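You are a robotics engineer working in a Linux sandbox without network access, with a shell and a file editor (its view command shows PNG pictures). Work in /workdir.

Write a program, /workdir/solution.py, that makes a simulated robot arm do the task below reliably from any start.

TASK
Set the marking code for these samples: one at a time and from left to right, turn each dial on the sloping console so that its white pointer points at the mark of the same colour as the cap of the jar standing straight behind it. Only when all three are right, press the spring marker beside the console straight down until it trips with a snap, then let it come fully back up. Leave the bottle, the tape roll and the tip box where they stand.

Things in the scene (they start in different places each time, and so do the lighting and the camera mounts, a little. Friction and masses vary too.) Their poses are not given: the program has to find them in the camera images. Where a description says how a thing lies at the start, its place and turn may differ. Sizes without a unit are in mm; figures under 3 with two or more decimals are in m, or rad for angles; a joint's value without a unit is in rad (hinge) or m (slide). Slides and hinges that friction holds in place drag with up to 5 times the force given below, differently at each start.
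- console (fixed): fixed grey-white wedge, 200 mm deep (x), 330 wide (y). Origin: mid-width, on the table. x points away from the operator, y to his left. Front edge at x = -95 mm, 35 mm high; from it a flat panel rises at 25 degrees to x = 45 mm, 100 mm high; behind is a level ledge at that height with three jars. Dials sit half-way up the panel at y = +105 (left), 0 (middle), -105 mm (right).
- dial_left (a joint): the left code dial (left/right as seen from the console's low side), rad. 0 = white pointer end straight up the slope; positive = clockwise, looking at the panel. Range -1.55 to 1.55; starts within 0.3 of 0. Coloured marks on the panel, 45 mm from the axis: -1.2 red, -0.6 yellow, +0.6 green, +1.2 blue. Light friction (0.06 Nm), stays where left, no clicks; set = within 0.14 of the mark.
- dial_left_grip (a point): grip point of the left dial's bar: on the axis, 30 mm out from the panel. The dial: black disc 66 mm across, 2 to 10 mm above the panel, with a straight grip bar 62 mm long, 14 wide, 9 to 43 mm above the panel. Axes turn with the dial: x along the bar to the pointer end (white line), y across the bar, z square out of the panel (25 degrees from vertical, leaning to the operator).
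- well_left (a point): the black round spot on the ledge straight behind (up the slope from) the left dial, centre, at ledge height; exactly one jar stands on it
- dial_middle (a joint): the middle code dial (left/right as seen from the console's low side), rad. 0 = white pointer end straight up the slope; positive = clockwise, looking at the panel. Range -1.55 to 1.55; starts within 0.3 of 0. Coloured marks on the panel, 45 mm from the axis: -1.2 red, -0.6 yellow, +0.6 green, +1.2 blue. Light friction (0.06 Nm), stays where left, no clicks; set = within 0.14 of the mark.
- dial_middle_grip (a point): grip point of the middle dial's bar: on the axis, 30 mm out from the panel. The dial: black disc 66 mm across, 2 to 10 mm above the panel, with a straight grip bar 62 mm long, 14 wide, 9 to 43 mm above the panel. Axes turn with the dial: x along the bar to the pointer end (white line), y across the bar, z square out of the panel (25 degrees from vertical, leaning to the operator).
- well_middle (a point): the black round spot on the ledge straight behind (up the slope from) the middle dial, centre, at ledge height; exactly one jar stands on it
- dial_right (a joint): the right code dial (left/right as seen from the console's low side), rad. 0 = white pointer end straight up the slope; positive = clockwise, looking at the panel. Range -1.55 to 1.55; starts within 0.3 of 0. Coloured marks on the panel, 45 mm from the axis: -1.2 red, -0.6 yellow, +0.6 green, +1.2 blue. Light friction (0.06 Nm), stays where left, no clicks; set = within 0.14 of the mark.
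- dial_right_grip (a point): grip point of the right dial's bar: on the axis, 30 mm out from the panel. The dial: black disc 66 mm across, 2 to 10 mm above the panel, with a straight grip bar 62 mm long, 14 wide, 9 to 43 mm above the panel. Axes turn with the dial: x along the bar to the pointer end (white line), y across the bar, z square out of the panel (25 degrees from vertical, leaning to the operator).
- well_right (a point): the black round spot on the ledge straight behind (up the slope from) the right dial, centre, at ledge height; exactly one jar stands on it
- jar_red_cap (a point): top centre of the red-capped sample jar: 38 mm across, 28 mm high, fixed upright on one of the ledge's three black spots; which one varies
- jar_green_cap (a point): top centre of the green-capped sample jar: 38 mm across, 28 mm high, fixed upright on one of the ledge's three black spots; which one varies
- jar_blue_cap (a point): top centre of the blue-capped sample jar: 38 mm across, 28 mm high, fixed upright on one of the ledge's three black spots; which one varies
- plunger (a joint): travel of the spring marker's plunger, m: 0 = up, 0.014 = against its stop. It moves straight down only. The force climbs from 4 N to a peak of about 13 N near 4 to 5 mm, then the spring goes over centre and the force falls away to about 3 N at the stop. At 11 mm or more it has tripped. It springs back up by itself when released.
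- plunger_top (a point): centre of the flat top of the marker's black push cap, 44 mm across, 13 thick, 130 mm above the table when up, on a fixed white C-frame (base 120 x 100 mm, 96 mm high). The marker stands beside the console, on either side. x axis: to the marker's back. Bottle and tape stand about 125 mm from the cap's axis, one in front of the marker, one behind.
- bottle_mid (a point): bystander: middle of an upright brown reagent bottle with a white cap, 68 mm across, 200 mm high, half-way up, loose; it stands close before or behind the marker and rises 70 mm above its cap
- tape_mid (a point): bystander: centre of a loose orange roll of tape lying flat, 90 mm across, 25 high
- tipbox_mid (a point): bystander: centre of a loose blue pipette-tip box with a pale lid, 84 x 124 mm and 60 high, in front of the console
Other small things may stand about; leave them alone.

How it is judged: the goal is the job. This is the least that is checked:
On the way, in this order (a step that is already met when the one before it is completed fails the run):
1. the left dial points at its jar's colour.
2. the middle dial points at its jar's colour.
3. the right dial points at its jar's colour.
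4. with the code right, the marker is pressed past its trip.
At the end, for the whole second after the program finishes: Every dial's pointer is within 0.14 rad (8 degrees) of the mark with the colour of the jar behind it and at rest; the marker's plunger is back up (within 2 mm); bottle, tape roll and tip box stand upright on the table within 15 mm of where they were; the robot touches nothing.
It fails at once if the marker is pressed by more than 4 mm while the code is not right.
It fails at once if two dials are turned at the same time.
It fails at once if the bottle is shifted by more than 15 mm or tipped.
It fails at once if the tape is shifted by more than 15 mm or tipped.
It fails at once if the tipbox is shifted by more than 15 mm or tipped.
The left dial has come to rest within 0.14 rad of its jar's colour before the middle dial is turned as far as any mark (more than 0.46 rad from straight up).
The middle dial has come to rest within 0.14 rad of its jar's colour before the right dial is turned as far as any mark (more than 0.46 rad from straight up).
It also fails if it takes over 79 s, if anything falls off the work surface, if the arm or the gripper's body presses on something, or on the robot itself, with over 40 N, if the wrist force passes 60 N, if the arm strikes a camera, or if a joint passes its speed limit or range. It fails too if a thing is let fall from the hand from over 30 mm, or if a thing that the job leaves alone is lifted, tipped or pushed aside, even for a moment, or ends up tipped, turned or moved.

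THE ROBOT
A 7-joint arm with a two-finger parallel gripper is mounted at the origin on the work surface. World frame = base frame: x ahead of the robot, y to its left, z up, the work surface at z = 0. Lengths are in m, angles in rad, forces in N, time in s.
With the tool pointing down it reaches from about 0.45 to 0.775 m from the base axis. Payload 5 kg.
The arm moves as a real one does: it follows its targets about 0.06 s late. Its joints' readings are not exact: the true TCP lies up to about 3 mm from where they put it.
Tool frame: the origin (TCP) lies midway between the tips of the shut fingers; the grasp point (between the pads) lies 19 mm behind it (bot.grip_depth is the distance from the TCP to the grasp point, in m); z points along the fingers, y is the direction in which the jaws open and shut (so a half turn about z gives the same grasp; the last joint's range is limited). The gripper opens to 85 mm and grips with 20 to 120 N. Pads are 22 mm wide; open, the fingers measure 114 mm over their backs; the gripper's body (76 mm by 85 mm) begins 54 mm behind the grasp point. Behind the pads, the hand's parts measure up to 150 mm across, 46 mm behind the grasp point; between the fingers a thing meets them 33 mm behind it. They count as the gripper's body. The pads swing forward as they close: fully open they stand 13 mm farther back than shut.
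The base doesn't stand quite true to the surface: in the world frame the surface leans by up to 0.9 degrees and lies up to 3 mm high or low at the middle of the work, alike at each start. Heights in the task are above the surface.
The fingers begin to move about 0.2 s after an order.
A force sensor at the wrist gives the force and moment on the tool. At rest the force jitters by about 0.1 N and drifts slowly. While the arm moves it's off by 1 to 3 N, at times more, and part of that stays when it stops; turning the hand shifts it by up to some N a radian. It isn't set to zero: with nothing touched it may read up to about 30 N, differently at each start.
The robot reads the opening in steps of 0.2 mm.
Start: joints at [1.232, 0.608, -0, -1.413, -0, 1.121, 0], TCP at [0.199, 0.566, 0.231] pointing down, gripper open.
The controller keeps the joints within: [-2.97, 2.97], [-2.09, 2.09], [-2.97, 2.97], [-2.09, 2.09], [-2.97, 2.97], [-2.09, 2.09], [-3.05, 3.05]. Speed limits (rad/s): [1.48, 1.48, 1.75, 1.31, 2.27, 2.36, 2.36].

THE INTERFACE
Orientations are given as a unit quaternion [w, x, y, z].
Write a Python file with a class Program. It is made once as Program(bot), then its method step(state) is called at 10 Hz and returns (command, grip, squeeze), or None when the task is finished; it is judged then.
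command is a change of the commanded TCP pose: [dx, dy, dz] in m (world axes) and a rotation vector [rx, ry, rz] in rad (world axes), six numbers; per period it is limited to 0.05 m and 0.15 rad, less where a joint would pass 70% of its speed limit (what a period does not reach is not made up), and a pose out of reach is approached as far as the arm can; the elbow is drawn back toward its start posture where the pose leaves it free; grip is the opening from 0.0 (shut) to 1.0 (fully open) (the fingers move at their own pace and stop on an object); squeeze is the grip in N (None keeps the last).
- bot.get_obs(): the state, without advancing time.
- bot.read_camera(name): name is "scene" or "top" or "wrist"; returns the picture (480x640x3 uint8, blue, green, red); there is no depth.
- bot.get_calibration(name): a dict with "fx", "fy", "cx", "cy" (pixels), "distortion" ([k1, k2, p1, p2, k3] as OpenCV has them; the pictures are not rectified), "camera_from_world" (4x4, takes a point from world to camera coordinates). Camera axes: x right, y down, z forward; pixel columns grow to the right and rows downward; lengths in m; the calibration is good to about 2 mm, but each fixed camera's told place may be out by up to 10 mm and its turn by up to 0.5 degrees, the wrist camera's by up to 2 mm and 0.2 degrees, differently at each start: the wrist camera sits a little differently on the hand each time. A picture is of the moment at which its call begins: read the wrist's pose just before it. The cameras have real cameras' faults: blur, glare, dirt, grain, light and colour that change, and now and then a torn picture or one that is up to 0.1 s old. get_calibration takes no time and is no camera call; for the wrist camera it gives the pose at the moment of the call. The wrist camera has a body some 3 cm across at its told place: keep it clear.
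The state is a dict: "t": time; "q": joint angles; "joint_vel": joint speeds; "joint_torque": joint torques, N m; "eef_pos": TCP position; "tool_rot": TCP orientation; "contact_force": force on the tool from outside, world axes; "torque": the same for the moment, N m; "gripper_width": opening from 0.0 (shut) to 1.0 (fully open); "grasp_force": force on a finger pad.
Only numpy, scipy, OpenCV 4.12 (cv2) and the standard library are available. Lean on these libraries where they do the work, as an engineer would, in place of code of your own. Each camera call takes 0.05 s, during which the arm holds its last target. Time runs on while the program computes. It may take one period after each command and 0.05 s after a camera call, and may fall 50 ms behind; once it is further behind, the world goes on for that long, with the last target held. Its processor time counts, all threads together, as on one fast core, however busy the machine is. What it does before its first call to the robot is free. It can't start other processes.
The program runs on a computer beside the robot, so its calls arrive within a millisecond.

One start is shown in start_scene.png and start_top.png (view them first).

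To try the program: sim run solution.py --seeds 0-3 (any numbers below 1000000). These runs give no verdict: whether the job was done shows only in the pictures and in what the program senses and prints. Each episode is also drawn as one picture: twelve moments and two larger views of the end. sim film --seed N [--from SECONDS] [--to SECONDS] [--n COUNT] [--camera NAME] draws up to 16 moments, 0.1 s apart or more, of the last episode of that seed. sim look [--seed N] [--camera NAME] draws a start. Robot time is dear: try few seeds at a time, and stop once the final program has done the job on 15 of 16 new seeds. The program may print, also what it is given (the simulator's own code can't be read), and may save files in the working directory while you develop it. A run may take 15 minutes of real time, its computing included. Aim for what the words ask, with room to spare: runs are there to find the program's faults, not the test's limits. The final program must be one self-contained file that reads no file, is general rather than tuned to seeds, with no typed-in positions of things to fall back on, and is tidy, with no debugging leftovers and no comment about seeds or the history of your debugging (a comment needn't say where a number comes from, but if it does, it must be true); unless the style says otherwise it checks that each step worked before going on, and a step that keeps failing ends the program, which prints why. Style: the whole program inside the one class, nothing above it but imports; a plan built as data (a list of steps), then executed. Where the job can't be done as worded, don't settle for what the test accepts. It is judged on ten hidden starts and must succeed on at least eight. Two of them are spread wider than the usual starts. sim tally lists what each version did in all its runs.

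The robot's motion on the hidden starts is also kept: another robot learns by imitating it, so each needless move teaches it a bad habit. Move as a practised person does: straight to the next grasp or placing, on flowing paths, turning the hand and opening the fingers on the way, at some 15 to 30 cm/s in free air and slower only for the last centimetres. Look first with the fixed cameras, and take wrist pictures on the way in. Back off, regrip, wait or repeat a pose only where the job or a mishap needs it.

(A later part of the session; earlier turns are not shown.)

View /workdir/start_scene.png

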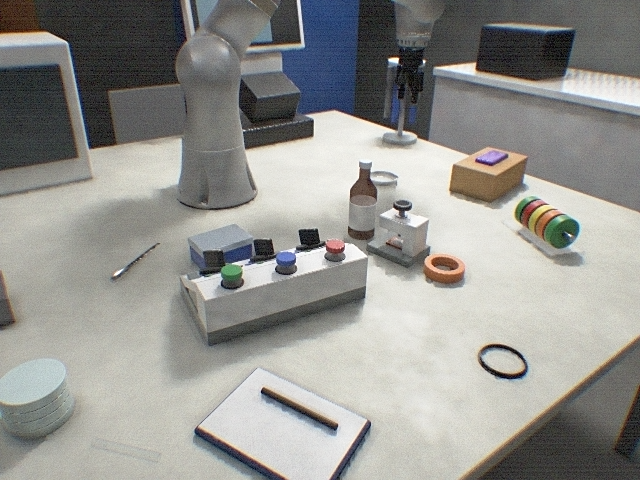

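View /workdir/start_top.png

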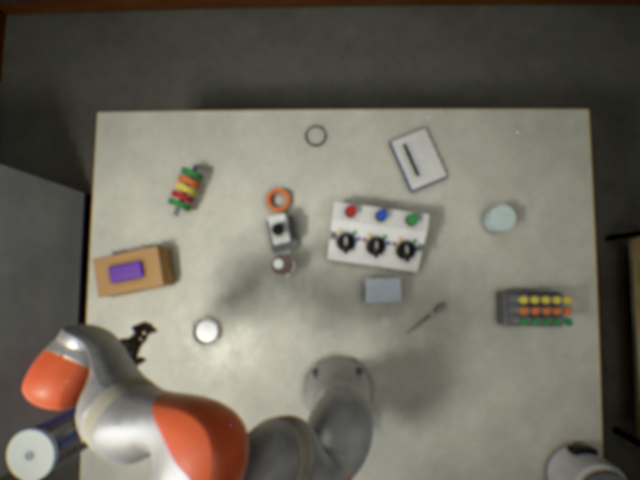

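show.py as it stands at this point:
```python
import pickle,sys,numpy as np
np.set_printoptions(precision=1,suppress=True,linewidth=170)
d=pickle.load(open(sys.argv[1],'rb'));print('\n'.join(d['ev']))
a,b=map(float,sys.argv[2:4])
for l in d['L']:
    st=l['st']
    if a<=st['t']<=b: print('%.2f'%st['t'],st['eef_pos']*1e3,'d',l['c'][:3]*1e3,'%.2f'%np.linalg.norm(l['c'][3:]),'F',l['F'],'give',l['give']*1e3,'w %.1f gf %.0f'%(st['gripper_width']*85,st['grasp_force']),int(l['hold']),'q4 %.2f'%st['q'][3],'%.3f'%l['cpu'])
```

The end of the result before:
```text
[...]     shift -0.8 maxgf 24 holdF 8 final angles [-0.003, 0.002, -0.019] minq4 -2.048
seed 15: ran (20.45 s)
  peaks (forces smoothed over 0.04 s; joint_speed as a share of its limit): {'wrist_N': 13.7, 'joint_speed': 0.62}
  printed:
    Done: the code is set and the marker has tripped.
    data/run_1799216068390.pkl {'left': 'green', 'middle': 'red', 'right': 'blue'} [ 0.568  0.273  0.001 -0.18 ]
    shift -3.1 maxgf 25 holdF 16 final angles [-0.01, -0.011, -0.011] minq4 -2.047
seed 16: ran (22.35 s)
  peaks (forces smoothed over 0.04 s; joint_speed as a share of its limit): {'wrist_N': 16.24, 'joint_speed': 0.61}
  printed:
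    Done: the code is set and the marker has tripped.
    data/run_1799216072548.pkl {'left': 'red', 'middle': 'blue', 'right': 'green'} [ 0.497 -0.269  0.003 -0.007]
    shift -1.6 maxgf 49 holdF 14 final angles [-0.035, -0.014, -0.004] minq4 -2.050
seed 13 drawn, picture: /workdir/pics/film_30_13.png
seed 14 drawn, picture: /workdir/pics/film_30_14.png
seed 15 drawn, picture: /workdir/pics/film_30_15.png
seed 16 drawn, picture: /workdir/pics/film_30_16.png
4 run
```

```bash
cd /workdir; python3 show.py data/run_1799216066938.pkl 0 30 | cut -c1-140
```

View /workdir/pics/film_30_13.png

```text
2.40 look left hold=0 ang=-0.256 fix=[ 491.4 -140.4    3.4  -39.6]
2.75 look left hold=0 ang=-0.27 fix=[ 491.5 -139.6    3.   -34.7]
3.10 look left hold=0 ang=-0.273 fix=[ 491.  -139.2    2.9  -35.1]
5.65 look left hold=1 ang=None fix=None
6.30 look left hold=0 ang=-1.178 fix=None
7.35 look middle hold=0 ang=0.162 fix=[ 490.4 -139.9    2.5  -39.6]
9.40 look middle hold=1 ang=0.602 fix=[ 489.9 -139.9    2.3  -37.2]
10.05 look middle hold=0 ang=0.603 fix=[ 489.8 -140.     2.4  -38.9]
10.80 look right hold=0 ang=-0.098 fix=[ 489.8 -139.7    2.8  -35.5]
13.45 look right hold=1 ang=1.175 fix=None
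14.10 look right hold=0 ang=1.198 fix=None
16.25 cap [616.4 237.5 132.5] prior [616.3 239.6 132.5]
16.50 cap [615.8 241.5 132.5] prior [616.4 237.5 132.5]
0.00 [199.4 565.9 231.3] d [ 2.6 -6.5  0.1] 0.01 F [0. 0. 0.] give [0. 0. 0.] w 85.0 gf 0 0 q4 -1.41 0.228
0.20 [200.7 562.5 231.3] d [  5.2 -12.9   0.2] 0.03 F [0.6 0.5 0.4] give [0. 0. 0.] w 85.0 gf 0 0 q4 -1.42 0.002
0.30 [204.7 552.6 231.4] d [  7.7 -19.4   0.3] 0.04 F [ 0.2  0.5 -0.2] give [0. 0. 0.] w 85.0 gf 0 0 q4 -1.45 0.002
0.40 [211.3 536.2 231.7] d [ 10.3 -25.8   0.4] 0.06 F [ 0.7 -0.4  0.4] give [0. 0. 0.] w 72.8 gf 0 0 q4 -1.50 0.002
0.50 [220.5 513.4 232.1] d [ 10.3 -25.8   0.4] 0.06 F [0.2 1.3 0.2] give [0. 0. 0.] w 58.8 gf 0 0 q4 -1.56 0.000
0.60 [231.  487.4 232.5] d [ 10.3 -25.8   0.4] 0.06 F [ 0.5 -0.3  0.1] give [0. 0. 0.] w 43.8 gf 0 0 q4 -1.63 0.000
0.70 [241.4 461.5 232.9] d [ 10.3 -25.8   0.4] 0.06 F [0.8 0.8 0.4] give [0. 0. 0.] w 38.0 gf 0 0 q4 -1.69 0.001
0.80 [251.7 435.7 233.3] d [ 10.3 -25.8   0.4] 0.06 F [ 2.3 -0.1  0.2] give [0. 0. 0.] w 38.0 gf 0 0 q4 -1.75 0.000
0.90 [262.  409.8 233.7] d [ 10.3 -25.8   0.4] 0.06 F [ 0.4 -0.6 -0.8] give [0. 0. 0.] w 38.0 gf 0 0 q4 -1.80 0.000
1.00 [272.4 384.  234. ] d [ 10.3 -25.8   0.4] 0.06 F [0.9 0.6 0.4] give [0. 0. 0.] w 38.0 gf 0 0 q4 -1.85 0.000
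1.10 [282.7 358.1 234.4] d [ 10.3 -25.8   0.4] 0.06 F [ 0.8 -0.6 -0.1] give [0. 0. 0.] w 38.0 gf 0 0 q4 -1.89 0.000
1.20 [293.  332.3 234.8] d [ 10.3 -25.8   0.4] 0.06 F [0.8 0.4 0.2] give [0. 0. 0.] w 38.0 gf 0 0 q4 -1.93 0.000
1.30 [303.4 306.5 235.2] d [ 10.3 -25.8   0.4] 0.06 F [ 0.2  1.2 -0.6] give [0. 0. 0.] w 38.0 gf 0 0 q4 -1.97 0.000
1.40 [313.7 280.6 235.5] d [ 11.4 -25.2   0.4] 0.06 F [ 0.3  2.3 -0.4] give [0. 0. 0.] w 38.0 gf 0 0 q4 -2.00 0.001
1.50 [324.6 255.2 235.9] d [ 12.5 -24.7   0.4] 0.06 F [1.9 0.8 0.6] give [0. 0. 0.] w 38.0 gf 0 0 q4 -2.02 0.000
1.60 [336.6 230.3 236.3] d [ 13.1 -24.7   0.4] 0.06 F [ 1.2  1.8 -0.1] give [0. 0. 0.] w 38.0 gf 0 0 q4 -2.04 0.000
1.70 [349.3 205.6 236.6] d [ 13.2 -24.8   0.4] 0.06 F [1.6 0.1 0.8] give [0. 0. 0.] w 38.0 gf 0 0 q4 -2.04 0.000
1.80 [362.5 180.9 237. ] d [ 11.8 -25.8   0.4] 0.06 F [-0.2  0.8  0.2] give [0. 0. 0.] w 38.0 gf 0 0 q4 -2.05 0.000
1.90 [375.  155.5 237.4] d [ 10.  -26.6   0.4] 0.06 F [-0.2 -0.8  0.5] give [0. 0. 0.] w 38.0 gf 0 0 q4 -2.05 0.000
2.00 [385.8 129.2 237.7] d [  8.  -27.    0.4] 0.06 F [ 1.7 -1.2 -1. ] give [0. 0. 0.] w 38.0 gf 0 0 q4 -2.05 0.000
2.10 [394.7 102.4 238.1] d [  7.4 -26.8   0.4] 0.06 F [1.2 0.5 0.9] give [0. 0. 0.] w 38.0 gf 0 0 q4 -2.05 0.000
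2.20 [402.4  75.5 238.5] d [  7.7 -26.5   0.4] 0.06 F [-0.2  1.   0.4] give [0. 0. 0.] w 38.0 gf 0 0 q4 -2.05 0.000
2.30 [409.9  48.9 238.8] d [  8.6 -26.2   0.4] 0.06 F [0.6 0.4 0.1] give [0. 0. 0.] w 38.0 gf 0 0 q4 -2.04 0.001
2.40 [418.1  22.6 239.3] d [  7.4 -19.6  -3.6] 0.03 F [-0.7  0.8  0.1] give [0. 0. 0.] w 38.0 gf 0 0 q4 -2.03 0.085
2.55 [425.9  -0.  237.5] d [  5.3 -13.2  -7.6] 0.01 F [-0.3  2.8  0.6] give [0. 0. 0.] w 38.0 gf 0 0 q4 -2.01 0.002
2.65 [432.2 -16.3 231.9] d [  2.7  -7.  -11.5] 0.02 F [ 0.5 -0.1  0.4] give [0. 0. 0.] w 38.0 gf 0 0 q4 -2.00 0.000
2.75 [436.1 -26.3 222.2] d [  0.2  -0.6 -15.5] 0.04 F [1.  0.6 0.7] give [0. 0. 0.] w 38.0 gf 0 0 q4 -2.00 0.040
2.90 [437.6 -29.8 208.5] d [  0.2  -0.6 -15.5] 0.04 F [-0.   1.2  1.4] give [0. 0. 0.] w 38.0 gf 0 0 q4 -2.01 0.001
3.00 [437.6 -30.3 192.9] d [  0.2  -0.6 -15.5] 0.04 F [-0.5  0.8  0.5] give [0. 0. 0.] w 38.0 gf 0 0 q4 -2.02 0.002
3.10 [437.7 -30.9 177.4] d [  0.1  -0.5 -15.6] 0.04 F [-0.3  1.   0.8] give [0. 0. 0.] w 38.0 gf 0 0 q4 -2.03 0.035
3.25 [437.9 -31.6 161.8] d [  1.   -0.4 -13.7] 0.03 F [0. 0. 0.] give [0. 0. 0.] w 38.0 gf 0 0 q4 -2.03 0.000
3.35 [438.3 -32.  147.3] d [  1.9  -0.3 -11.9] 0.02 F [-1.3  0.8 -2.4] give [0. 0. 0.] w 38.0 gf 0 0 q4 -2.04 0.001
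3.45 [439.8 -32.4 134.5] d [  2.8  -0.2 -10. ] 0.01 F [-0.9  0.2 -2.2] give [0. 0. 0.] w 38.0 gf 0 0 q4 -2.04 0.000
3.55 [442.1 -32.6 123.6] d [ 3.8 -0.1 -8.2] 0.00 F [-0.8  0.5 -2.2] give [0. 0. 0.] w 38.0 gf 0 0 q4 -2.04 0.000
3.65 [445.5 -32.8 114.6] d [ 3.8 -0.1 -8.2] 0.00 F [-0.7  0.  -2.3] give [0. 0. 0.] w 38.0 gf 0 0 q4 -2.03 0.002
3.75 [449.3 -32.9 106.4] d [ 2.9 -0.1 -6.1] 0.00 F [-2.1  1.2 -1.6] give [0. 0. 0.] w 38.0 gf 0 0 q4 -2.02 0.000
3.85 [452.6 -33.   99.4] d [ 1.9 -0.1 -4.1] 0.00 F [-1.6  0.3 -3.1] give [0. 0. 0.] w 38.0 gf 0 0 q4 -2.01 0.000
3.95 [454.9 -33.1  94.3] d [ 1. -0. -2.] 0.00 F [-1.5  0.2 -1.8] give [0. 0. 0.] w 38.0 gf 0 0 q4 -2.01 0.000
4.05 [456.3 -33.1  91.4] d [0. 0. 0.] 0.00 F [-1.2 -0.  -2.6] give [0. 0. 0.] w 38.0 gf 0 0 q4 -2.00 0.000
4.15 [456.7 -33.1  90.4] d [0. 0. 0.] 0.00 F [0. 0. 0.] give [0. 0. 0.] w 38.0 gf 0 1 q4 -2.00 0.000
4.25 [456.8 -33.1  90.5] d [0. 0. 0.] 0.00 F [-0.1  0.2  0.2] give [0. 0. 0.] w 24.8 gf 0 1 q4 -2.00 0.000
4.35 [456.6 -32.8  90.5] d [-0.1  0.2  0.1] 0.00 F [-2.4  6.2  8.2] give [-0.1  0.2  0.1] w 15.0 gf 23 1 q4 -2.00 0.000
4.45 [456.6 -32.7  90.6] d [-0.   0.1  0. ] 0.03 F [-2.1  4.9  5. ] give [-0.1  0.3  0.1] w 15.0 gf 23 1 q4 -2.00 0.002
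4.55 [456.6 -32.7  90.6] d [-0.  0.  0.] 0.06 F [-1.2  3.1  3.4] give [-0.1  0.3  0.1] w 15.0 gf 24 1 q4 -2.00 0.000
4.65 [456.6 -32.7  90.6] d [-0.  0.  0.] 0.09 F [-0.7  2.9  1.1] give [-0.1  0.3  0.1] w 15.0 gf 29 1 q4 -2.00 0.000
4.75 [456.6 -32.7  90.6] d [-0.  0.  0.] 0.12 F [-1.2  2.7  1. ] give [-0.1  0.3  0.1] w 15.0 gf 38 1 q4 -2.00 0.000
4.85 [456.6 -32.7  90.6] d [-0.  0.  0.] 0.12 F [-1.2  2.9  2.1] give [-0.1  0.4  0.1] w 15.0 gf 50 1 q4 -2.00 0.000
4.95 [456.6 -32.8  90.6] d [-0.1  0.1  0.1] 0.12 F [-3.9  2.1  7.9] give [-0.2  0.4  0.2] w 15.0 gf 62 1 q4 -2.00 0.000
5.05 [456.5 -32.8  90.7] d [-0.   0.1  0. ] 0.12 F [-0.4  5.2  5.1] give [-0.3  0.5  0.2] w 15.1 gf 72 1 q4 -2.00 0.000
5.15 [456.5 -32.7  90.8] d [-0.2  0.1  0.2] 0.12 F [-6.6  2.3 16.6] give [-0.5  0.6  0.4] w 15.1 gf 83 1 q4 -2.00 0.000
5.25 [456.5 -32.6  90.9] d [-0.1  0.1  0.1] 0.09 F [-4.1  2.8  8.9] give [-0.6  0.6  0.5] w 15.1 gf 90 1 q4 -2.00 0.000
5.35 [456.4 -32.5  91. ] d [-0.1  0.   0.1] 0.06 F [-3.5  2.3  9.4] give [-0.7  0.7  0.5] w 15.1 gf 95 1 q4 -2.00 0.001
5.45 [456.4 -32.5  91.1] d [-0.1  0.1  0. ] 0.03 F [-2.8  4.   5.7] give [-0.8  0.7  0.6] w 15.1 gf 97 1 q4 -2.00 0.000
5.55 [456.4 -32.5  91.2] d [-0.1  0.   0. ] 0.00 F [-2.2  2.6  6.8] give [-0.8  0.8  0.6] w 15.1 gf 98 1 q4 -2.01 0.000
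5.65 [456.3 -32.5  91.2] d [-0.  0.  0.] 0.00 F [-1.5  2.4  5.1] give [-0.9  0.8  0.6] w 15.1 gf 98 1 q4 -2.01 0.023
5.80 [456.3 -32.4  91.3] d [-0.  0.  0.] 0.00 F [-0.7  1.9  3.6] give [-0.9  0.8  0.7] w 15.1 gf 97 1 q4 -2.01 0.000
5.90 [456.3 -32.5  91.3] d [-0.  0.  0.] 0.00 F [-0.5  1.6  2.7] give [-0.9  0.8  0.7] w 15.1 gf 97 1 q4 -2.01 0.000
6.00 [455.9 -32.3  91.1] d [-1.3 -0.2  3.2] 0.00 F [-0.  -0.   0.3] give [-0.6  0.6  0.5] w 28.4 gf 0 0 q4 -2.01 0.000
6.10 [455.1 -32.4  92.8] d [-3.  -0.1  6.7] 0.00 F [0.  0.2 0. ] give [-0.4  0.4  0.3] w 38.0 gf 0 0 q4 -2.01 0.000
6.20 [452.9 -32.6  97.8] d [-4.6  0.1 10.1] 0.00 F [0.2 0.6 0.4] give [-0.3  0.3  0.2] w 38.0 gf 0 0 q4 -2.01 0.000
6.30 [449.  -32.6 106.4] d [-4.7 -2.5 10.1] 0.03 F [ 0.4  0.1 -0.1] give [-0.2  0.2  0.2] w 38.0 gf 0 0 q4 -2.02 0.041
6.45 [444.4 -33.8 116.6] d [-3.2 -5.1  6.8] 0.06 F [ 0.8 -0.2 -0.4] give [-0.1  0.1  0.1] w 38.0 gf 0 0 q4 -2.03 0.002
6.55 [440.5 -37.8 124.9] d [-1.7 -7.8  3.4] 0.09 F [1.2 0.1 0.1] give [-0.1  0.1  0.1] w 38.0 gf 0 0 q4 -2.04 0.001
6.65 [438.2 -44.3 129.9] d [ -0.2 -10.4  -0. ] 0.12 F [-0.3  0.  -0.3] give [-0.1  0.1  0.1] w 38.0 gf 0 0 q4 -2.04 0.000
6.75 [437.2 -53.6 131.4] d [ -0.2 -10.4   0. ] 0.12 F [ 0.  -0.5  0.3] give [-0.1  0.   0. ] w 38.0 gf 0 0 q4 -2.04 0.002
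6.85 [436.9 -64.1 131.4] d [ -0.2 -10.4   0. ] 0.12 F [-0.  -0.6 -0.1] give [-0.  0.  0.] w 38.0 gf 0 0 q4 -2.04 0.002
6.95 [436.7 -74.5 131.3] d [ -0.2 -10.4   0. ] 0.12 F [-1.   0.6 -0.6] give [-0.  0.  0.] w 38.0 gf 0 0 q4 -2.04 0.001
7.05 [436.5 -84.9 131.3] d [ -0.3 -10.4   0. ] 0.12 F [ 1.1 -1.9  0.2] give [-0.  0.  0.] w 38.0 gf 0 0 q4 -2.04 0.000
7.15 [436.2 -95.3 131.4] d [ -0.3 -10.4   0. ] 0.12 F [-0.1  1.4 -0. ] give [-0.  0.  0.] w 38.0 gf 0 0 q4 -2.04 0.002
7.25 [ 436.  -105.8  131.4] d [ -0.3 -10.4   0. ] 0.12 F [-1.2  0.4  0.9] give [-0.  0.  0.] w 38.0 gf 0 0 q4 -2.04 0.002
7.35 [ 435.7 -116.2  131.4] d [ 0.7 -7.8 -2. ] 0.10 F [0. 0. 0.] give [-0.  0.  0.] w 38.0 gf 0 0 q4 -2.04 0.059
7.50 [ 436.  -125.1  130.3] d [ 1.7 -5.3 -4.1] 0.08 F [0.3 2.  0.4] give [-0.  0.  0.] w 38.0 gf 0 0 q4 -2.04 0.000
7.60 [ 437.2 -131.7  127.2] d [ 2.7 -2.7 -6.1] 0.06 F [-0.5  0.7  0.3] give [-0.  0.  0.] w 38.0 gf 0 0 q4 -2.04 0.001
7.70 [ 439.5 -135.6  122. ] d [ 3.8 -0.1 -8.2] 0.03 F [ 0.6  1.1 -0.7] give [-0.  0.  0.] w 38.0 gf 0 0 q4 -2.04 0.002
7.80 [ 442.8 -136.9  114.8] d [ 3.8 -0.1 -8.2] 0.03 F [0.  1.9 0.5] give [-0.  0.  0.] w 38.0 gf 0 0 q4 -2.03 0.002
7.90 [ 446.5 -137.   106.6] d [ 2.8 -0.1 -6.1] 0.03 F [ 0.4  1.5 -0.5] give [-0.  0.  0.] w 38.0 gf 0 0 q4 -2.02 0.000
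8.00 [ 449.7 -137.1   99.5] d [ 1.9 -0.1 -4.1] 0.02 F [ 0.2  0.8 -0.4] give [-0.  0.  0.] w 38.0 gf 0 0 q4 -2.01 0.000
8.10 [ 452.1 -137.1   94.4] d [ 0.9 -0.  -2. ] 0.01 F [-0.6  0.9 -0.2] give [-0.  0.  0.] w 38.0 gf 0 0 q4 -2.01 0.000
8.20 [ 453.4 -137.2   91.4] d [ 0. -0. -0.] 0.00 F [-0.   1.  -0.7] give [-0.  0.  0.] w 38.0 gf 0 0 q4 -2.01 0.000
8.30 [ 453.8 -137.2   90.5] d [0. 0. 0.] 0.00 F [0. 0. 0.] give [-0.  0.  0.] w 38.0 gf 0 1 q4 -2.01 0.000
8.40 [ 453.8 -137.2   90.5] d [0. 0. 0.] 0.00 F [ 0.1 -0.3 -0.1] give [-0.  0.  0.] w 24.8 gf 0 1 q4 -2.01 0.000
8.50 [ 453.8 -137.3   90.6] d [-0. -0.  0.] 0.00 F [-2.8 -1.1  5.4] give [-0. -0.  0.] w 14.2 gf 23 1 q4 -2.01 0.000
8.60 [ 453.8 -137.3   90.6] d [-0. -0.  0.] 0.03 F [-1.7 -0.9  3.5] give [-0. -0.  0.] w 14.2 gf 23 1 q4 -2.01 0.000
8.70 [ 453.9 -137.3   90.6] d [0. 0. 0.] 0.06 F [-0.8 -0.7  2.7] give [-0. -0.  0.] w 14.2 gf 22 1 q4 -2.01 0.001
8.80 [ 453.9 -137.2   90.6] d [0. 0. 0.] 0.09 F [-1.3  0.5  2.1] give [-0. -0.  0.] w 14.0 gf 19 1 q4 -2.01 0.000
8.90 [ 453.9 -137.3   90.6] d [0. 0. 0.] 0.11 F [-1.1 -1.2  0.5] give [-0. -0.  0.] w 13.7 gf 19 1 q4 -2.01 0.000
9.00 [ 453.8 -137.4   90.5] d [-0. -0. -0.] 0.09 F [-0.6 -2.4 -2.5] give [-0. -0.  0.] w 13.4 gf 20 1 q4 -2.01 0.001
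9.10 [ 453.8 -137.5   90.5] d [-0.  -0.1 -0.1] 0.06 F [-0.1 -4.7 -5.7] give [-0.1 -0.1 -0. ] w 13.6 gf 23 1 q4 -2.01 0.001
9.20 [ 453.8 -137.5   90.5] d [-0.  -0.1 -0.1] 0.03 F [ 0.1 -4.2 -5.8] give [-0.1 -0.2 -0.1] w 13.6 gf 30 1 q4 -2.01 0.000
9.30 [ 453.8 -137.6   90.4] d [-0.  -0.1 -0. ] 0.00 F [-0.8 -4.4 -2.1] give [-0.2 -0.3 -0.1] w 13.6 gf 35 1 q4 -2.01 0.000
9.40 [ 453.8 -137.6   90.5] d [-0. -0. -0.] 0.00 F [-0.2 -3.2 -1.7] give [-0.2 -0.3 -0.1] w 13.6 gf 36 1 q4 -2.01 0.039
9.55 [ 453.7 -137.7   90.5] d [-0. -0. -0.] 0.00 F [-0.6 -3.2 -0.7] give [-0.2 -0.3 -0.1] w 13.6 gf 36 1 q4 -2.01 0.000
9.65 [ 453.7 -137.7   90.5] d [-0. -0. -0.] 0.00 F [-0.8 -3.6 -0.3] give [-0.2 -0.3 -0.1] w 13.6 gf 36 1 q4 -2.01 0.000
9.75 [ 453.7 -137.6   90.4] d [-1.5  0.1  3.4] 0.00 F [ 0.2 -0.6  0.1] give [-0.1 -0.2 -0.1] w 26.7 gf 0 0 q4 -2.01 0.002
9.85 [ 452.8 -137.5   92.2] d [-3.2  0.2  6.8] 0.00 F [ 0.3 -0.2  0.1] give [-0.1 -0.2 -0.1] w 37.8 gf 0 0 q4 -2.01 0.000
9.95 [ 450.4 -137.2   97.4] d [-4.8  0.2 10.2] 0.00 F [-0.  -0.6 -0. ] give [-0.1 -0.1 -0. ] w 38.0 gf 0 0 q4 -2.01 0.000
10.05 [ 446.4 -137.1  106.1] d [-4.4 -3.8 10.2] 0.02 F [-0.3 -0.3 -0.3] give [-0.  -0.1 -0. ] w 38.0 gf 0 0 q4 -2.02 0.043
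10.20 [ 441.8 -139.   116.3] d [-2.6 -7.8  6.8] 0.05 F [ 0.9  0.2 -0.7] give [-0.  -0.1 -0. ] w 38.0 gf 0 0 q4 -2.03 0.001
10.30 [ 438.5 -145.   124.7] d [ -0.9 -11.8   3.4] 0.07 F [-0.6 -0.5  0.5] give [-0. -0. -0.] w 38.0 gf 0 0 q4 -2.04 0.001
10.40 [ 436.9 -155.   129.8] d [  0.6 -15.7   0. ] 0.09 F [-0.1 -0.3  0.6] give [-0. -0. -0.] w 38.0 gf 0 0 q4 -2.04 0.001
10.50 [ 436.9 -168.8  131.3] d [  0.  -15.4   0. ] 0.09 F [-0.  -0.3  1.9] give [-0. -0. -0.] w 38.0 gf 0 0 q4 -2.05 0.000
10.60 [ 437.1 -184.4  131.2] d [ -0.7 -15.    0. ] 0.09 F [ 0.1 -1.4 -0.2] give [-0. -0. -0.] w 38.0 gf 0 0 q4 -2.05 0.000
10.70 [ 436.7 -199.6  131.2] d [ -1.4 -14.5   0. ] 0.09 F [0.5 0.4 0.9] give [-0. -0. -0.] w 38.0 gf 0 0 q4 -2.05 0.002
10.80 [ 435.6 -214.4  131.2] d [ -0.4 -10.7  -2. ] 0.07 F [0. 0. 0.] give [-0. -0. -0.] w 38.0 gf 0 0 q4 -2.05 0.056
10.95 [ 434.8 -226.8  130.2] d [ 0.8 -7.  -4.1] 0.06 F [0.2 0.5 1.3] give [-0. -0. -0.] w 38.0 gf 0 0 q4 -2.04 0.000
11.05 [ 434.9 -235.6  127. ] d [ 2.1 -3.5 -6.1] 0.04 F [-1.   0.1  0.4] give [-0. -0. -0.] w 38.0 gf 0 0 q4 -2.04 0.000
11.15 [ 436.3 -240.8  121.8] d [ 3.7 -0.1 -8.2] 0.02 F [-0.3 -0.8  0.2] give [-0. -0. -0.] w 38.0 gf 0 0 q4 -2.04 0.000
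11.25 [ 439.3 -242.5  114.6] d [ 3.7 -0.1 -8.2] 0.02 F [-0.1 -0.9  1.2] give [-0. -0. -0.] w 38.0 gf 0 0 q4 -2.03 0.000
11.35 [ 443.1 -242.5  106.5] d [ 2.8 -0.1 -6.1] 0.01 F [-0.1 -0.8  0.9] give [-0. -0. -0.] w 38.0 gf 0 0 q4 -2.02 0.001
11.45 [ 446.3 -242.5   99.3] d [ 1.9 -0.1 -4.1] 0.01 F [-0.1 -0.3  0.5] give [-0. -0. -0.] w 38.0 gf 0 0 q4 -2.02 0.000
11.55 [ 448.5 -242.6   94.3] d [ 0.9 -0.  -2. ] 0.00 F [-0.6 -0.9  0.2] give [-0. -0. -0.] w 38.0 gf 0 0 q4 -2.01 0.001
11.65 [ 449.9 -242.6   91.3] d [0. 0. 0.] 0.00 F [-0.7 -1.  -0.4] give [-0. -0. -0.] w 38.0 gf 0 0 q4 -2.01 0.000
11.75 [ 450.3 -242.6   90.4] d [0. 0. 0.] 0.00 F [0. 0. 0.] give [-0. -0. -0.] w 38.0 gf 0 1 q4 -2.01 0.000
11.85 [ 450.3 -242.7   90.5] d [0. 0. 0.] 0.00 F [-0.1 -0.1  0. ] give [-0. -0. -0.] w 24.8 gf 0 1 q4 -2.01 0.000
11.95 [ 450.3 -242.1   90.5] d [-0.1  0.2  0.1] 0.00 F [-4.9  6.4 12.5] give [-0.1  0.2  0.1] w 14.5 gf 24 1 q4 -2.01 0.000
12.05 [ 450.3 -242.    90.6] d [-0.   0.1  0.1] 0.03 F [-2.3  5.5  6.2] give [-0.1  0.4  0.2] w 14.5 gf 23 1 q4 -2.01 0.000
12.15 [ 450.2 -242.    90.6] d [0.  0.1 0. ] 0.07 F [-1.6  4.4  2.4] give [-0.1  0.4  0.2] w 14.5 gf 23 1 q4 -2.01 0.001
12.25 [ 450.2 -242.    90.6] d [0. 0. 0.] 0.10 F [-0.7  3.7  0.9] give [-0.1  0.5  0.2] w 14.5 gf 21 1 q4 -2.01 0.000
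12.35 [ 450.2 -241.9   90.6] d [0. 0. 0.] 0.13 F [-0.6  3.5  0.4] give [-0.1  0.5  0.2] w 14.5 gf 19 1 q4 -2.01 0.000
12.45 [ 450.2 -241.9   90.6] d [-0.  0.  0.] 0.13 F [-3.3  2.8  3.3] give [-0.1  0.5  0.2] w 14.2 gf 19 1 q4 -2.01 0.000
12.55 [ 450.1 -242.    90.6] d [0. 0. 0.] 0.13 F [-2.1  1.6  1.1] give [-0.1  0.5  0.2] w 14.0 gf 19 1 q4 -2.01 0.000
12.65 [ 450.1 -242.    90.6] d [0. 0. 0.] 0.13 F [-2.4  0.9  1. ] give [-0.1  0.5  0.2] w 13.7 gf 19 1 q4 -2.01 0.000
12.75 [ 450.1 -242.1   90.6] d [-0. -0. -0.] 0.13 F [-2.4  0.5 -4.2] give [-0.1  0.5  0.2] w 13.6 gf 20 1 q4 -2.01 0.000
12.85 [ 450.  -242.1   90.5] d [-0. -0. -0.] 0.13 F [-0.5  0.3 -4.9] give [-0.1  0.5  0.2] w 13.6 gf 20 1 q4 -2.01 0.000
12.95 [ 450.  -242.1   90.5] d [-0. -0. -0.] 0.13 F [-1.1 -0.1 -4.9] give [-0.2  0.5  0.1] w 13.6 gf 22 1 q4 -2.01 0.000
13.05 [ 450.  -242.1   90.4] d [-0.1 -0.  -0.1] 0.10 F [-1.  -2.3 -5.8] give [-0.2  0.5  0.1] w 13.6 gf 27 1 q4 -2.01 0.000
13.15 [ 450.  -242.1   90.4] d [-0.1 -0.  -0.1] 0.07 F [-0.6 -2.  -6.8] give [-0.3  0.4  0. ] w 13.6 gf 32 1 q4 -2.01 0.000
13.25 [ 450.  -242.2   90.4] d [-0. -0. -0.] 0.03 F [-1.5 -1.2 -2.5] give [-0.3  0.4  0. ] w 13.6 gf 36 1 q4 -2.01 0.000
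13.35 [ 450.  -242.2   90.4] d [-0. -0. -0.] 0.00 F [-1.6 -1.1 -2.6] give [-0.3  0.4  0. ] w 13.6 gf 38 1 q4 -2.01 0.000
13.45 [ 450.  -242.2   90.4] d [-0. -0. -0.] 0.00 F [-1.6 -1.2 -2.7] give [-0.3  0.4  0. ] w 13.6 gf 39 1 q4 -2.01 0.028
13.60 [ 450.  -242.2   90.4] d [-0. -0. -0.] 0.00 F [-1.5 -1.1 -2.4] give [-0.3  0.4  0. ] w 13.6 gf 39 1 q4 -2.01 0.001
13.70 [ 450.  -242.2   90.4] d [0. 0. 0.] 0.00 F [-1.  -1.  -2.5] give [-0.3  0.4  0. ] w 13.6 gf 39 1 q4 -2.01 0.001
13.80 [ 450.  -242.3   90.5] d [-1.5 -0.1  3.4] 0.00 F [0.6 0.1 0.3] give [-0.2  0.3  0. ] w 26.8 gf 0 0 q4 -2.01 0.001
13.90 [ 449.2 -242.2   92.2] d [-3.1  0.   6.8] 0.00 F [ 0.8  0.1 -0.1] give [-0.1  0.2  0. ] w 37.8 gf 0 0 q4 -2.01 0.000
14.00 [ 446.8 -242.2   97.5] d [-4.7  0.1 10.2] 0.00 F [0.9 0.1 0.4] give [-0.1  0.1  0. ] w 38.0 gf 0 0 q4 -2.02 0.000
14.10 [ 442.9 -242.2  106.1] d [-2.5  5.4 13.2] 0.01 F [ 0.3 -0.4 -0.2] give [-0.1  0.1  0. ] w 38.0 gf 0 0 q4 -2.02 0.048
14.25 [ 439.3 -239.3  117.9] d [ 1.  10.8 12.8] 0.01 F [ 1.1 -0.5 -1.7] give [-0.   0.1  0. ] w 38.0 gf 0 0 q4 -2.03 0.002
14.35 [ 438.7 -231.1  131. ] d [ 4.6 16.1 12.5] 0.02 F [ 1.4 -0.4 -0. ] give [-0.  0.  0.] w 38.0 gf 0 0 q4 -2.04 0.001
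14.45 [ 441.7 -217.5  143.7] d [ 8.2 21.4 12.1] 0.03 F [ 0.8 -0.9  0.1] give [-0.  0.  0.] w 38.0 gf 0 0 q4 -2.04 0.000
14.55 [ 448.3 -198.5  155.9] d [ 8.1 21.5 12.1] 0.03 F [ 1.8  0.2 -0.8] give [-0.  0.  0.] w 38.0 gf 0 0 q4 -2.04 0.000
14.65 [ 456.6 -176.8  168. ] d [ 8.2 21.4 12.1] 0.03 F [ 0.8 -0.6 -0.4] give [-0.  0.  0.] w 38.0 gf 0 0 q4 -2.03 0.000
14.75 [ 464.7 -155.4  180.1] d [ 8.2 21.4 12.1] 0.03 F [-0.1  0.7  0.5] give [-0.  0.  0.] w 38.0 gf 0 0 q4 -2.02 0.000
14.85 [ 473.  -133.9  192.2] d [ 8.2 21.4 12.1] 0.03 F [ 0.7 -0.6 -0.5] give [-0.  0.  0.] w 38.0 gf 0 0 q4 -2.00 0.000
14.95 [ 481.2 -112.5  204.2] d [ 8.2 21.4 12.1] 0.03 F [ 0.8 -0.2  0.7] give [-0.  0.  0.] w 38.0 gf 0 0 q4 -1.98 0.000
15.05 [489.4 -91.2 216.3] d [ 8.5 22.1  9.1] 0.03 F [ 1.1 -1.4  0.1] give [-0.  0.  0.] w 38.0 gf 0 0 q4 -1.95 0.001
15.15 [497.8 -69.5 226.9] d [ 8.7 22.7  6. ] 0.03 F [ 0.2 -0.7  0.9] give [-0.  0.  0.] w 38.0 gf 0 0 q4 -1.92 0.000
15.25 [506.4 -47.1 234.3] d [ 9.  23.4  3. ] 0.03 F [ 0.1 -0.6  0.5] give [-0.  0.  0.] w 38.0 gf 0 0 q4 -1.88 0.000
15.35 [515.3 -24.  238.7] d [ 9.2 24.1 -0. ] 0.03 F [0.1 0.2 2. ] give [-0.  0.  0.] w 24.8 gf 0 0 q4 -1.84 0.000
15.45 [524.4  -0.3 240.1] d [ 9.2 24.1 -0. ] 0.03 F [ 0.9 -0.1  0.3] give [-0.  0.  0.] w 9.9 gf 0 0 q4 -1.81 0.001
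15.55 [533.6  23.8 240.1] d [ 9.2 24.1 -0. ] 0.03 F [-0.  -0.2  0.5] give [-0.  0.  0.] w 0.0 gf 0 0 q4 -1.76 0.001
15.65 [542.9  47.9 240. ] d [ 9.2 24.1 -0. ] 0.03 F [ 0.7 -1.3 -0.5] give [-0.  0.  0.] w 0.0 gf 0 0 q4 -1.72 0.001
15.75 [552.1  72.  240.1] d [ 9.2 24.1 -0. ] 0.03 F [ 1.5 -0.3 -0.5] give [-0.  0.  0.] w 0.0 gf 0 0 q4 -1.67 0.000
15.85 [561.4  96.1 240.1] d [ 9.2 24.1 -0. ] 0.03 F [ 0.7 -0.1  0.2] give [-0.  0.  0.] w 0.0 gf 0 0 q4 -1.61 0.000
15.95 [570.6 120.2 240.1] d [ 9.2 24.1 -0. ] 0.03 F [ 0.   0.1 -0.9] give [-0.  0.  0.] w 0.0 gf 0 0 q4 -1.55 0.002
16.05 [579.9 144.3 240.1] d [ 9.2 24.1 -0. ] 0.03 F [0.7 0.4 1. ] give [-0.  0.  0.] w 0.0 gf 0 0 q4 -1.48 0.000
16.15 [589.2 168.3 240.1] d [ 9.2 24.1 -0. ] 0.03 F [ 2.4 -1.1  0.1] give [-0.  0.  0.] w 0.0 gf 0 0 q4 -1.41 0.001
16.25 [598.4 192.4 240.1] d [ 6.9 17.9 -3.6] 0.02 F [ 0.1 -0.7 -0.6] give [-0.  0.  0.] w 0.0 gf 0 0 q4 -1.34 0.027
16.40 [606.4 213.  238.2] d [ 4.6 11.8 -7.2] 0.02 F [ 0.3 -1.   0.6] give [-0.  0.  0.] w 0.0 gf 0 0 q4 -1.27 0.000
16.50 [612.  228.  232.7] d [  2.3   5.9 -10.8] 0.01 F [0.8 1.3 0.6] give [-0.  0.  0.] w 0.0 gf 0 0 q4 -1.22 0.029
16.65 [615.5 236.5 223.5] d [ -0.1  -0.  -14.4] 0.00 F [ 0.8 -0.1  1.6] give [-0.  0.  0.] w 0.0 gf 0 0 q4 -1.19 0.000
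16.75 [616.4 239.3 210.7] d [ -0.1   0.1 -13.9] 0.00 F [0. 0. 0.] give [-0.  0.  0.] w 0.0 gf 0 0 q4 -1.20 0.000
16.85 [616.3 239.1 196.5] d [ -0.1   0.2 -13.4] 0.00 F [-0.7  0.5 -0.1] give [-0.  0.  0.] w 0.0 gf 0 0 q4 -1.21 0.002
16.95 [616.2 239.3 182.9] d [ -0.    0.1 -12.8] 0.00 F [ 0.4 -0.7  0.1] give [-0.  0.  0.] w 0.0 gf 0 0 q4 -1.22 0.000
17.05 [616.1 239.5 169.9] d [ 0.  -0.  -9.8] 0.00 F [-0.3  0.7 -1.1] give [-0.  0.  0.] w 0.0 gf 0 0 q4 -1.23 0.000
17.15 [616.1 239.5 158.6] d [ 0.  -0.  -7.2] 0.00 F [-1.4  0.3 -0.8] give [-0.  0.  0.] w 0.0 gf 0 0 q4 -1.24 0.000
17.25 [616.  239.5 150.2] d [ 0.  -0.  -4.6] 0.00 F [-1.5  0.7 -0. ] give [-0.  0.  0.] w 0.0 gf 0 0 q4 -1.24 0.000
17.35 [616.  239.5 144.5] d [ 0. -0. -2.] 0.00 F [-0.2  0.1 -0.2] give [-0.  0.  0.] w 0.0 gf 0 0 q4 -1.24 0.000
17.45 [616.  239.5 141.3] d [ 0. -0. -2.] 0.00 F [-1.1  0.1 -0.5] give [-0.  0.  0.] w 0.0 gf 0 0 q4 -1.25 0.000
17.55 [616.1 239.5 139.4] d [ 0. -0. -2.] 0.00 F [-0.8 -0.1  0.1] give [-0.  0.  0.] w 0.0 gf 0 0 q4 -1.25 0.000
17.65 [616.1 239.5 137.4] d [ 0. -0. -2.] 0.00 F [-1.   0.1 -0. ] give [-0.  0.  0.] w 0.0 gf 0 0 q4 -1.25 0.001
17.75 [616.1 239.5 135.4] d [ 0. -0. -2.] 0.00 F [-0.6 -0.6 -0.2] give [-0.  0.  0.] w 0.0 gf 0 0 q4 -1.25 0.000
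17.85 [616.1 239.5 133.4] d [ 0. -0. -2.] 0.00 F [-1.8 -0.2 -0.1] give [-0.  0.  0.] w 0.0 gf 0 0 q4 -1.25 0.000
17.95 [616.1 239.5 131.4] d [ 0. -0. -2.] 0.00 F [-1.4 -0.  -0.1] give [-0.  0.  0.] w 0.0 gf 0 0 q4 -1.25 0.001
18.05 [616.1 239.5 129.4] d [ 0. -0. -2.] 0.00 F [-1.  -0.3  0.2] give [-0.  0.  0.] w 0.0 gf 0 0 q4 -1.25 0.000
18.15 [616.1 239.5 127.5] d [ 0. -0. -2.] 0.00 F [-3.  -0.5  7.5] give [-0.  0.  0.] w 0.0 gf 4 0 q4 -1.25 0.000
18.25 [616.1 239.6 125.8] d [ 0. -0. -2.] 0.00 F [-5.4 -1.2 11.6] give [-0.  0.  0.] w 0.0 gf 6 0 q4 -1.25 0.000
18.35 [616.1 239.6 123.8] d [ 0. -0. -2.] 0.00 F [-5.9 -0.1 12.4] give [-0.  0.  0.] w 0.0 gf 6 0 q4 -1.25 0.000
18.45 [616.  239.6 121.8] d [ 0.  -0.  -1.6] 0.00 F [-5.7 -0.6 11.1] give [-0.  0.  0.] w 0.0 gf 6 0 q4 -1.26 0.000
18.55 [616.  239.6 119.9] d [ 0.  -0.  -1.3] 0.00 F [-4.9 -0.7  8.6] give [-0.  0.  0.] w 0.0 gf 5 0 q4 -1.26 0.000
18.65 [616.  239.6 118.4] d [ 0.  -0.  -0.9] 0.00 F [-4.  -0.7  6.8] give [-0.  0.  0.] w 0.0 gf 4 0 q4 -1.26 0.000
18.75 [616.  239.5 117.3] d [ 0.  -0.  -0.5] 0.00 F [-3.6 -0.5  5.2] give [-0.  0.  0.] w 0.0 gf 3 0 q4 -1.26 0.000
18.85 [616.  239.5 116.6] d [ 0.  -0.  -0.5] 0.00 F [-3.3 -0.5  4.4] give [-0.  0.  0.] w 0.0 gf 2 0 q4 -1.26 0.000
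18.95 [616.  239.5 116.1] d [ 0.  -0.  -0.5] 0.00 F [-3.  -0.5  3.8] give [-0.  0.  0.] w 0.0 gf 2 0 q4 -1.26 0.000
19.05 [616.  239.5 115.6] d [ 0.  -0.  -0.5] 0.00 F [-2.6 -0.7  3.4] give [-0.  0.  0.] w 0.0 gf 2 0 q4 -1.26 0.000
19.15 [616.  239.5 115.1] d [ 0.  -0.  -0.5] 0.00 F [-2.6 -0.5  2.4] give [-0.  0.  0.] w 0.0 gf 2 0 q4 -1.26 0.000
19.25 [616.  239.5 114.6] d [ 0.  -0.  -0.5] 0.00 F [-2.6 -0.7  2.6] give [-0.  0.  0.] w 0.0 gf 1 0 q4 -1.26 0.000
19.35 [616.1 239.5 114.3] d [ 0.  -0.   1.1] 0.00 F [-5.  -1.8 14.2] give [-0.  0.  0.] w 0.0 gf 7 0 q4 -1.26 0.000
19.45 [616.  239.5 114.6] d [ 0.  -0.   2.2] 0.00 F [-2.7 -1.   2.1] give [-0.  0.  0.] w 0.0 gf 1 0 q4 -1.26 0.001
19.55 [616.  239.5 116.1] d [ 0.  -0.   3.3] 0.00 F [-3.2 -0.6  3.2] give [-0.  0.  0.] w -0.0 gf 2 0 q4 -1.26 0.000
19.65 [616.  239.5 118.9] d [ 0.  -0.   4.3] 0.00 F [-4.1 -1.1  6.5] give [-0.  0.  0.] w 0.0 gf 4 0 q4 -1.26 0.000
19.75 [616.  239.5 122.9] d [ 0.  -0.   4.3] 0.00 F [-5.4 -1.3 11.2] give [-0.  0.  0.] w 0.0 gf 6 0 q4 -1.25 0.000
19.85 [616.1 239.5 127.3] d [ 0.  -0.   6.3] 0.00 F [-3.8 -1.5  8. ] give [-0.  0.  0.] w 0.0 gf 4 0 q4 -1.25 0.000
19.95 [616.1 239.5 132.4] d [ 0.  -0.   8.3] 0.00 F [-0.8  0.9 -0.8] give [-0.  0.  0.] w 0.0 gf 0 0 q4 -1.25 0.000
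20.05 [616.  239.5 139.8] d [ 0.  -0.  10.3] 0.00 F [-1.   0.9 -0.4] give [-0.  0.  0.] w 0.0 gf 0 0 q4 -1.25 0.000
20.15 [616.  239.5 149.2] d [ 0.  -0.   9.2] 0.00 F [-2.7 -0.4  0.2] give [-0.  0.  0.] w 0.0 gf 0 0 q4 -1.24 0.000
20.25 [616.1 239.5 159. ] d [ 0.  -0.   6.2] 0.00 F [-1.   0.4 -0.3] give [-0.  0.  0.] w 0.0 gf 0 0 q4 -1.24 0.000
20.35 [616.2 239.6 166.7] d [ 0.  -0.   3.1] 0.00 F [-0.6  0.2 -0.5] give [-0.  0.  0.] w 0.0 gf 0 0 q4 -1.23 0.000
20.45 [616.2 239.5 171.2] d [ 0. -0. -0.] 0.00 F [-0.3 -0.1 -0.4] give [-0.  0.  0.] w 0.0 gf 0 0 q4 -1.23 0.000
20.55 [616.2 239.5 172.6] d [ 0. -0. -0.] 0.00 F [-0.6 -0.2 -0.4] give [-0.  0.  0.] w 0.0 gf 0 0 q4 -1.23 0.000
```

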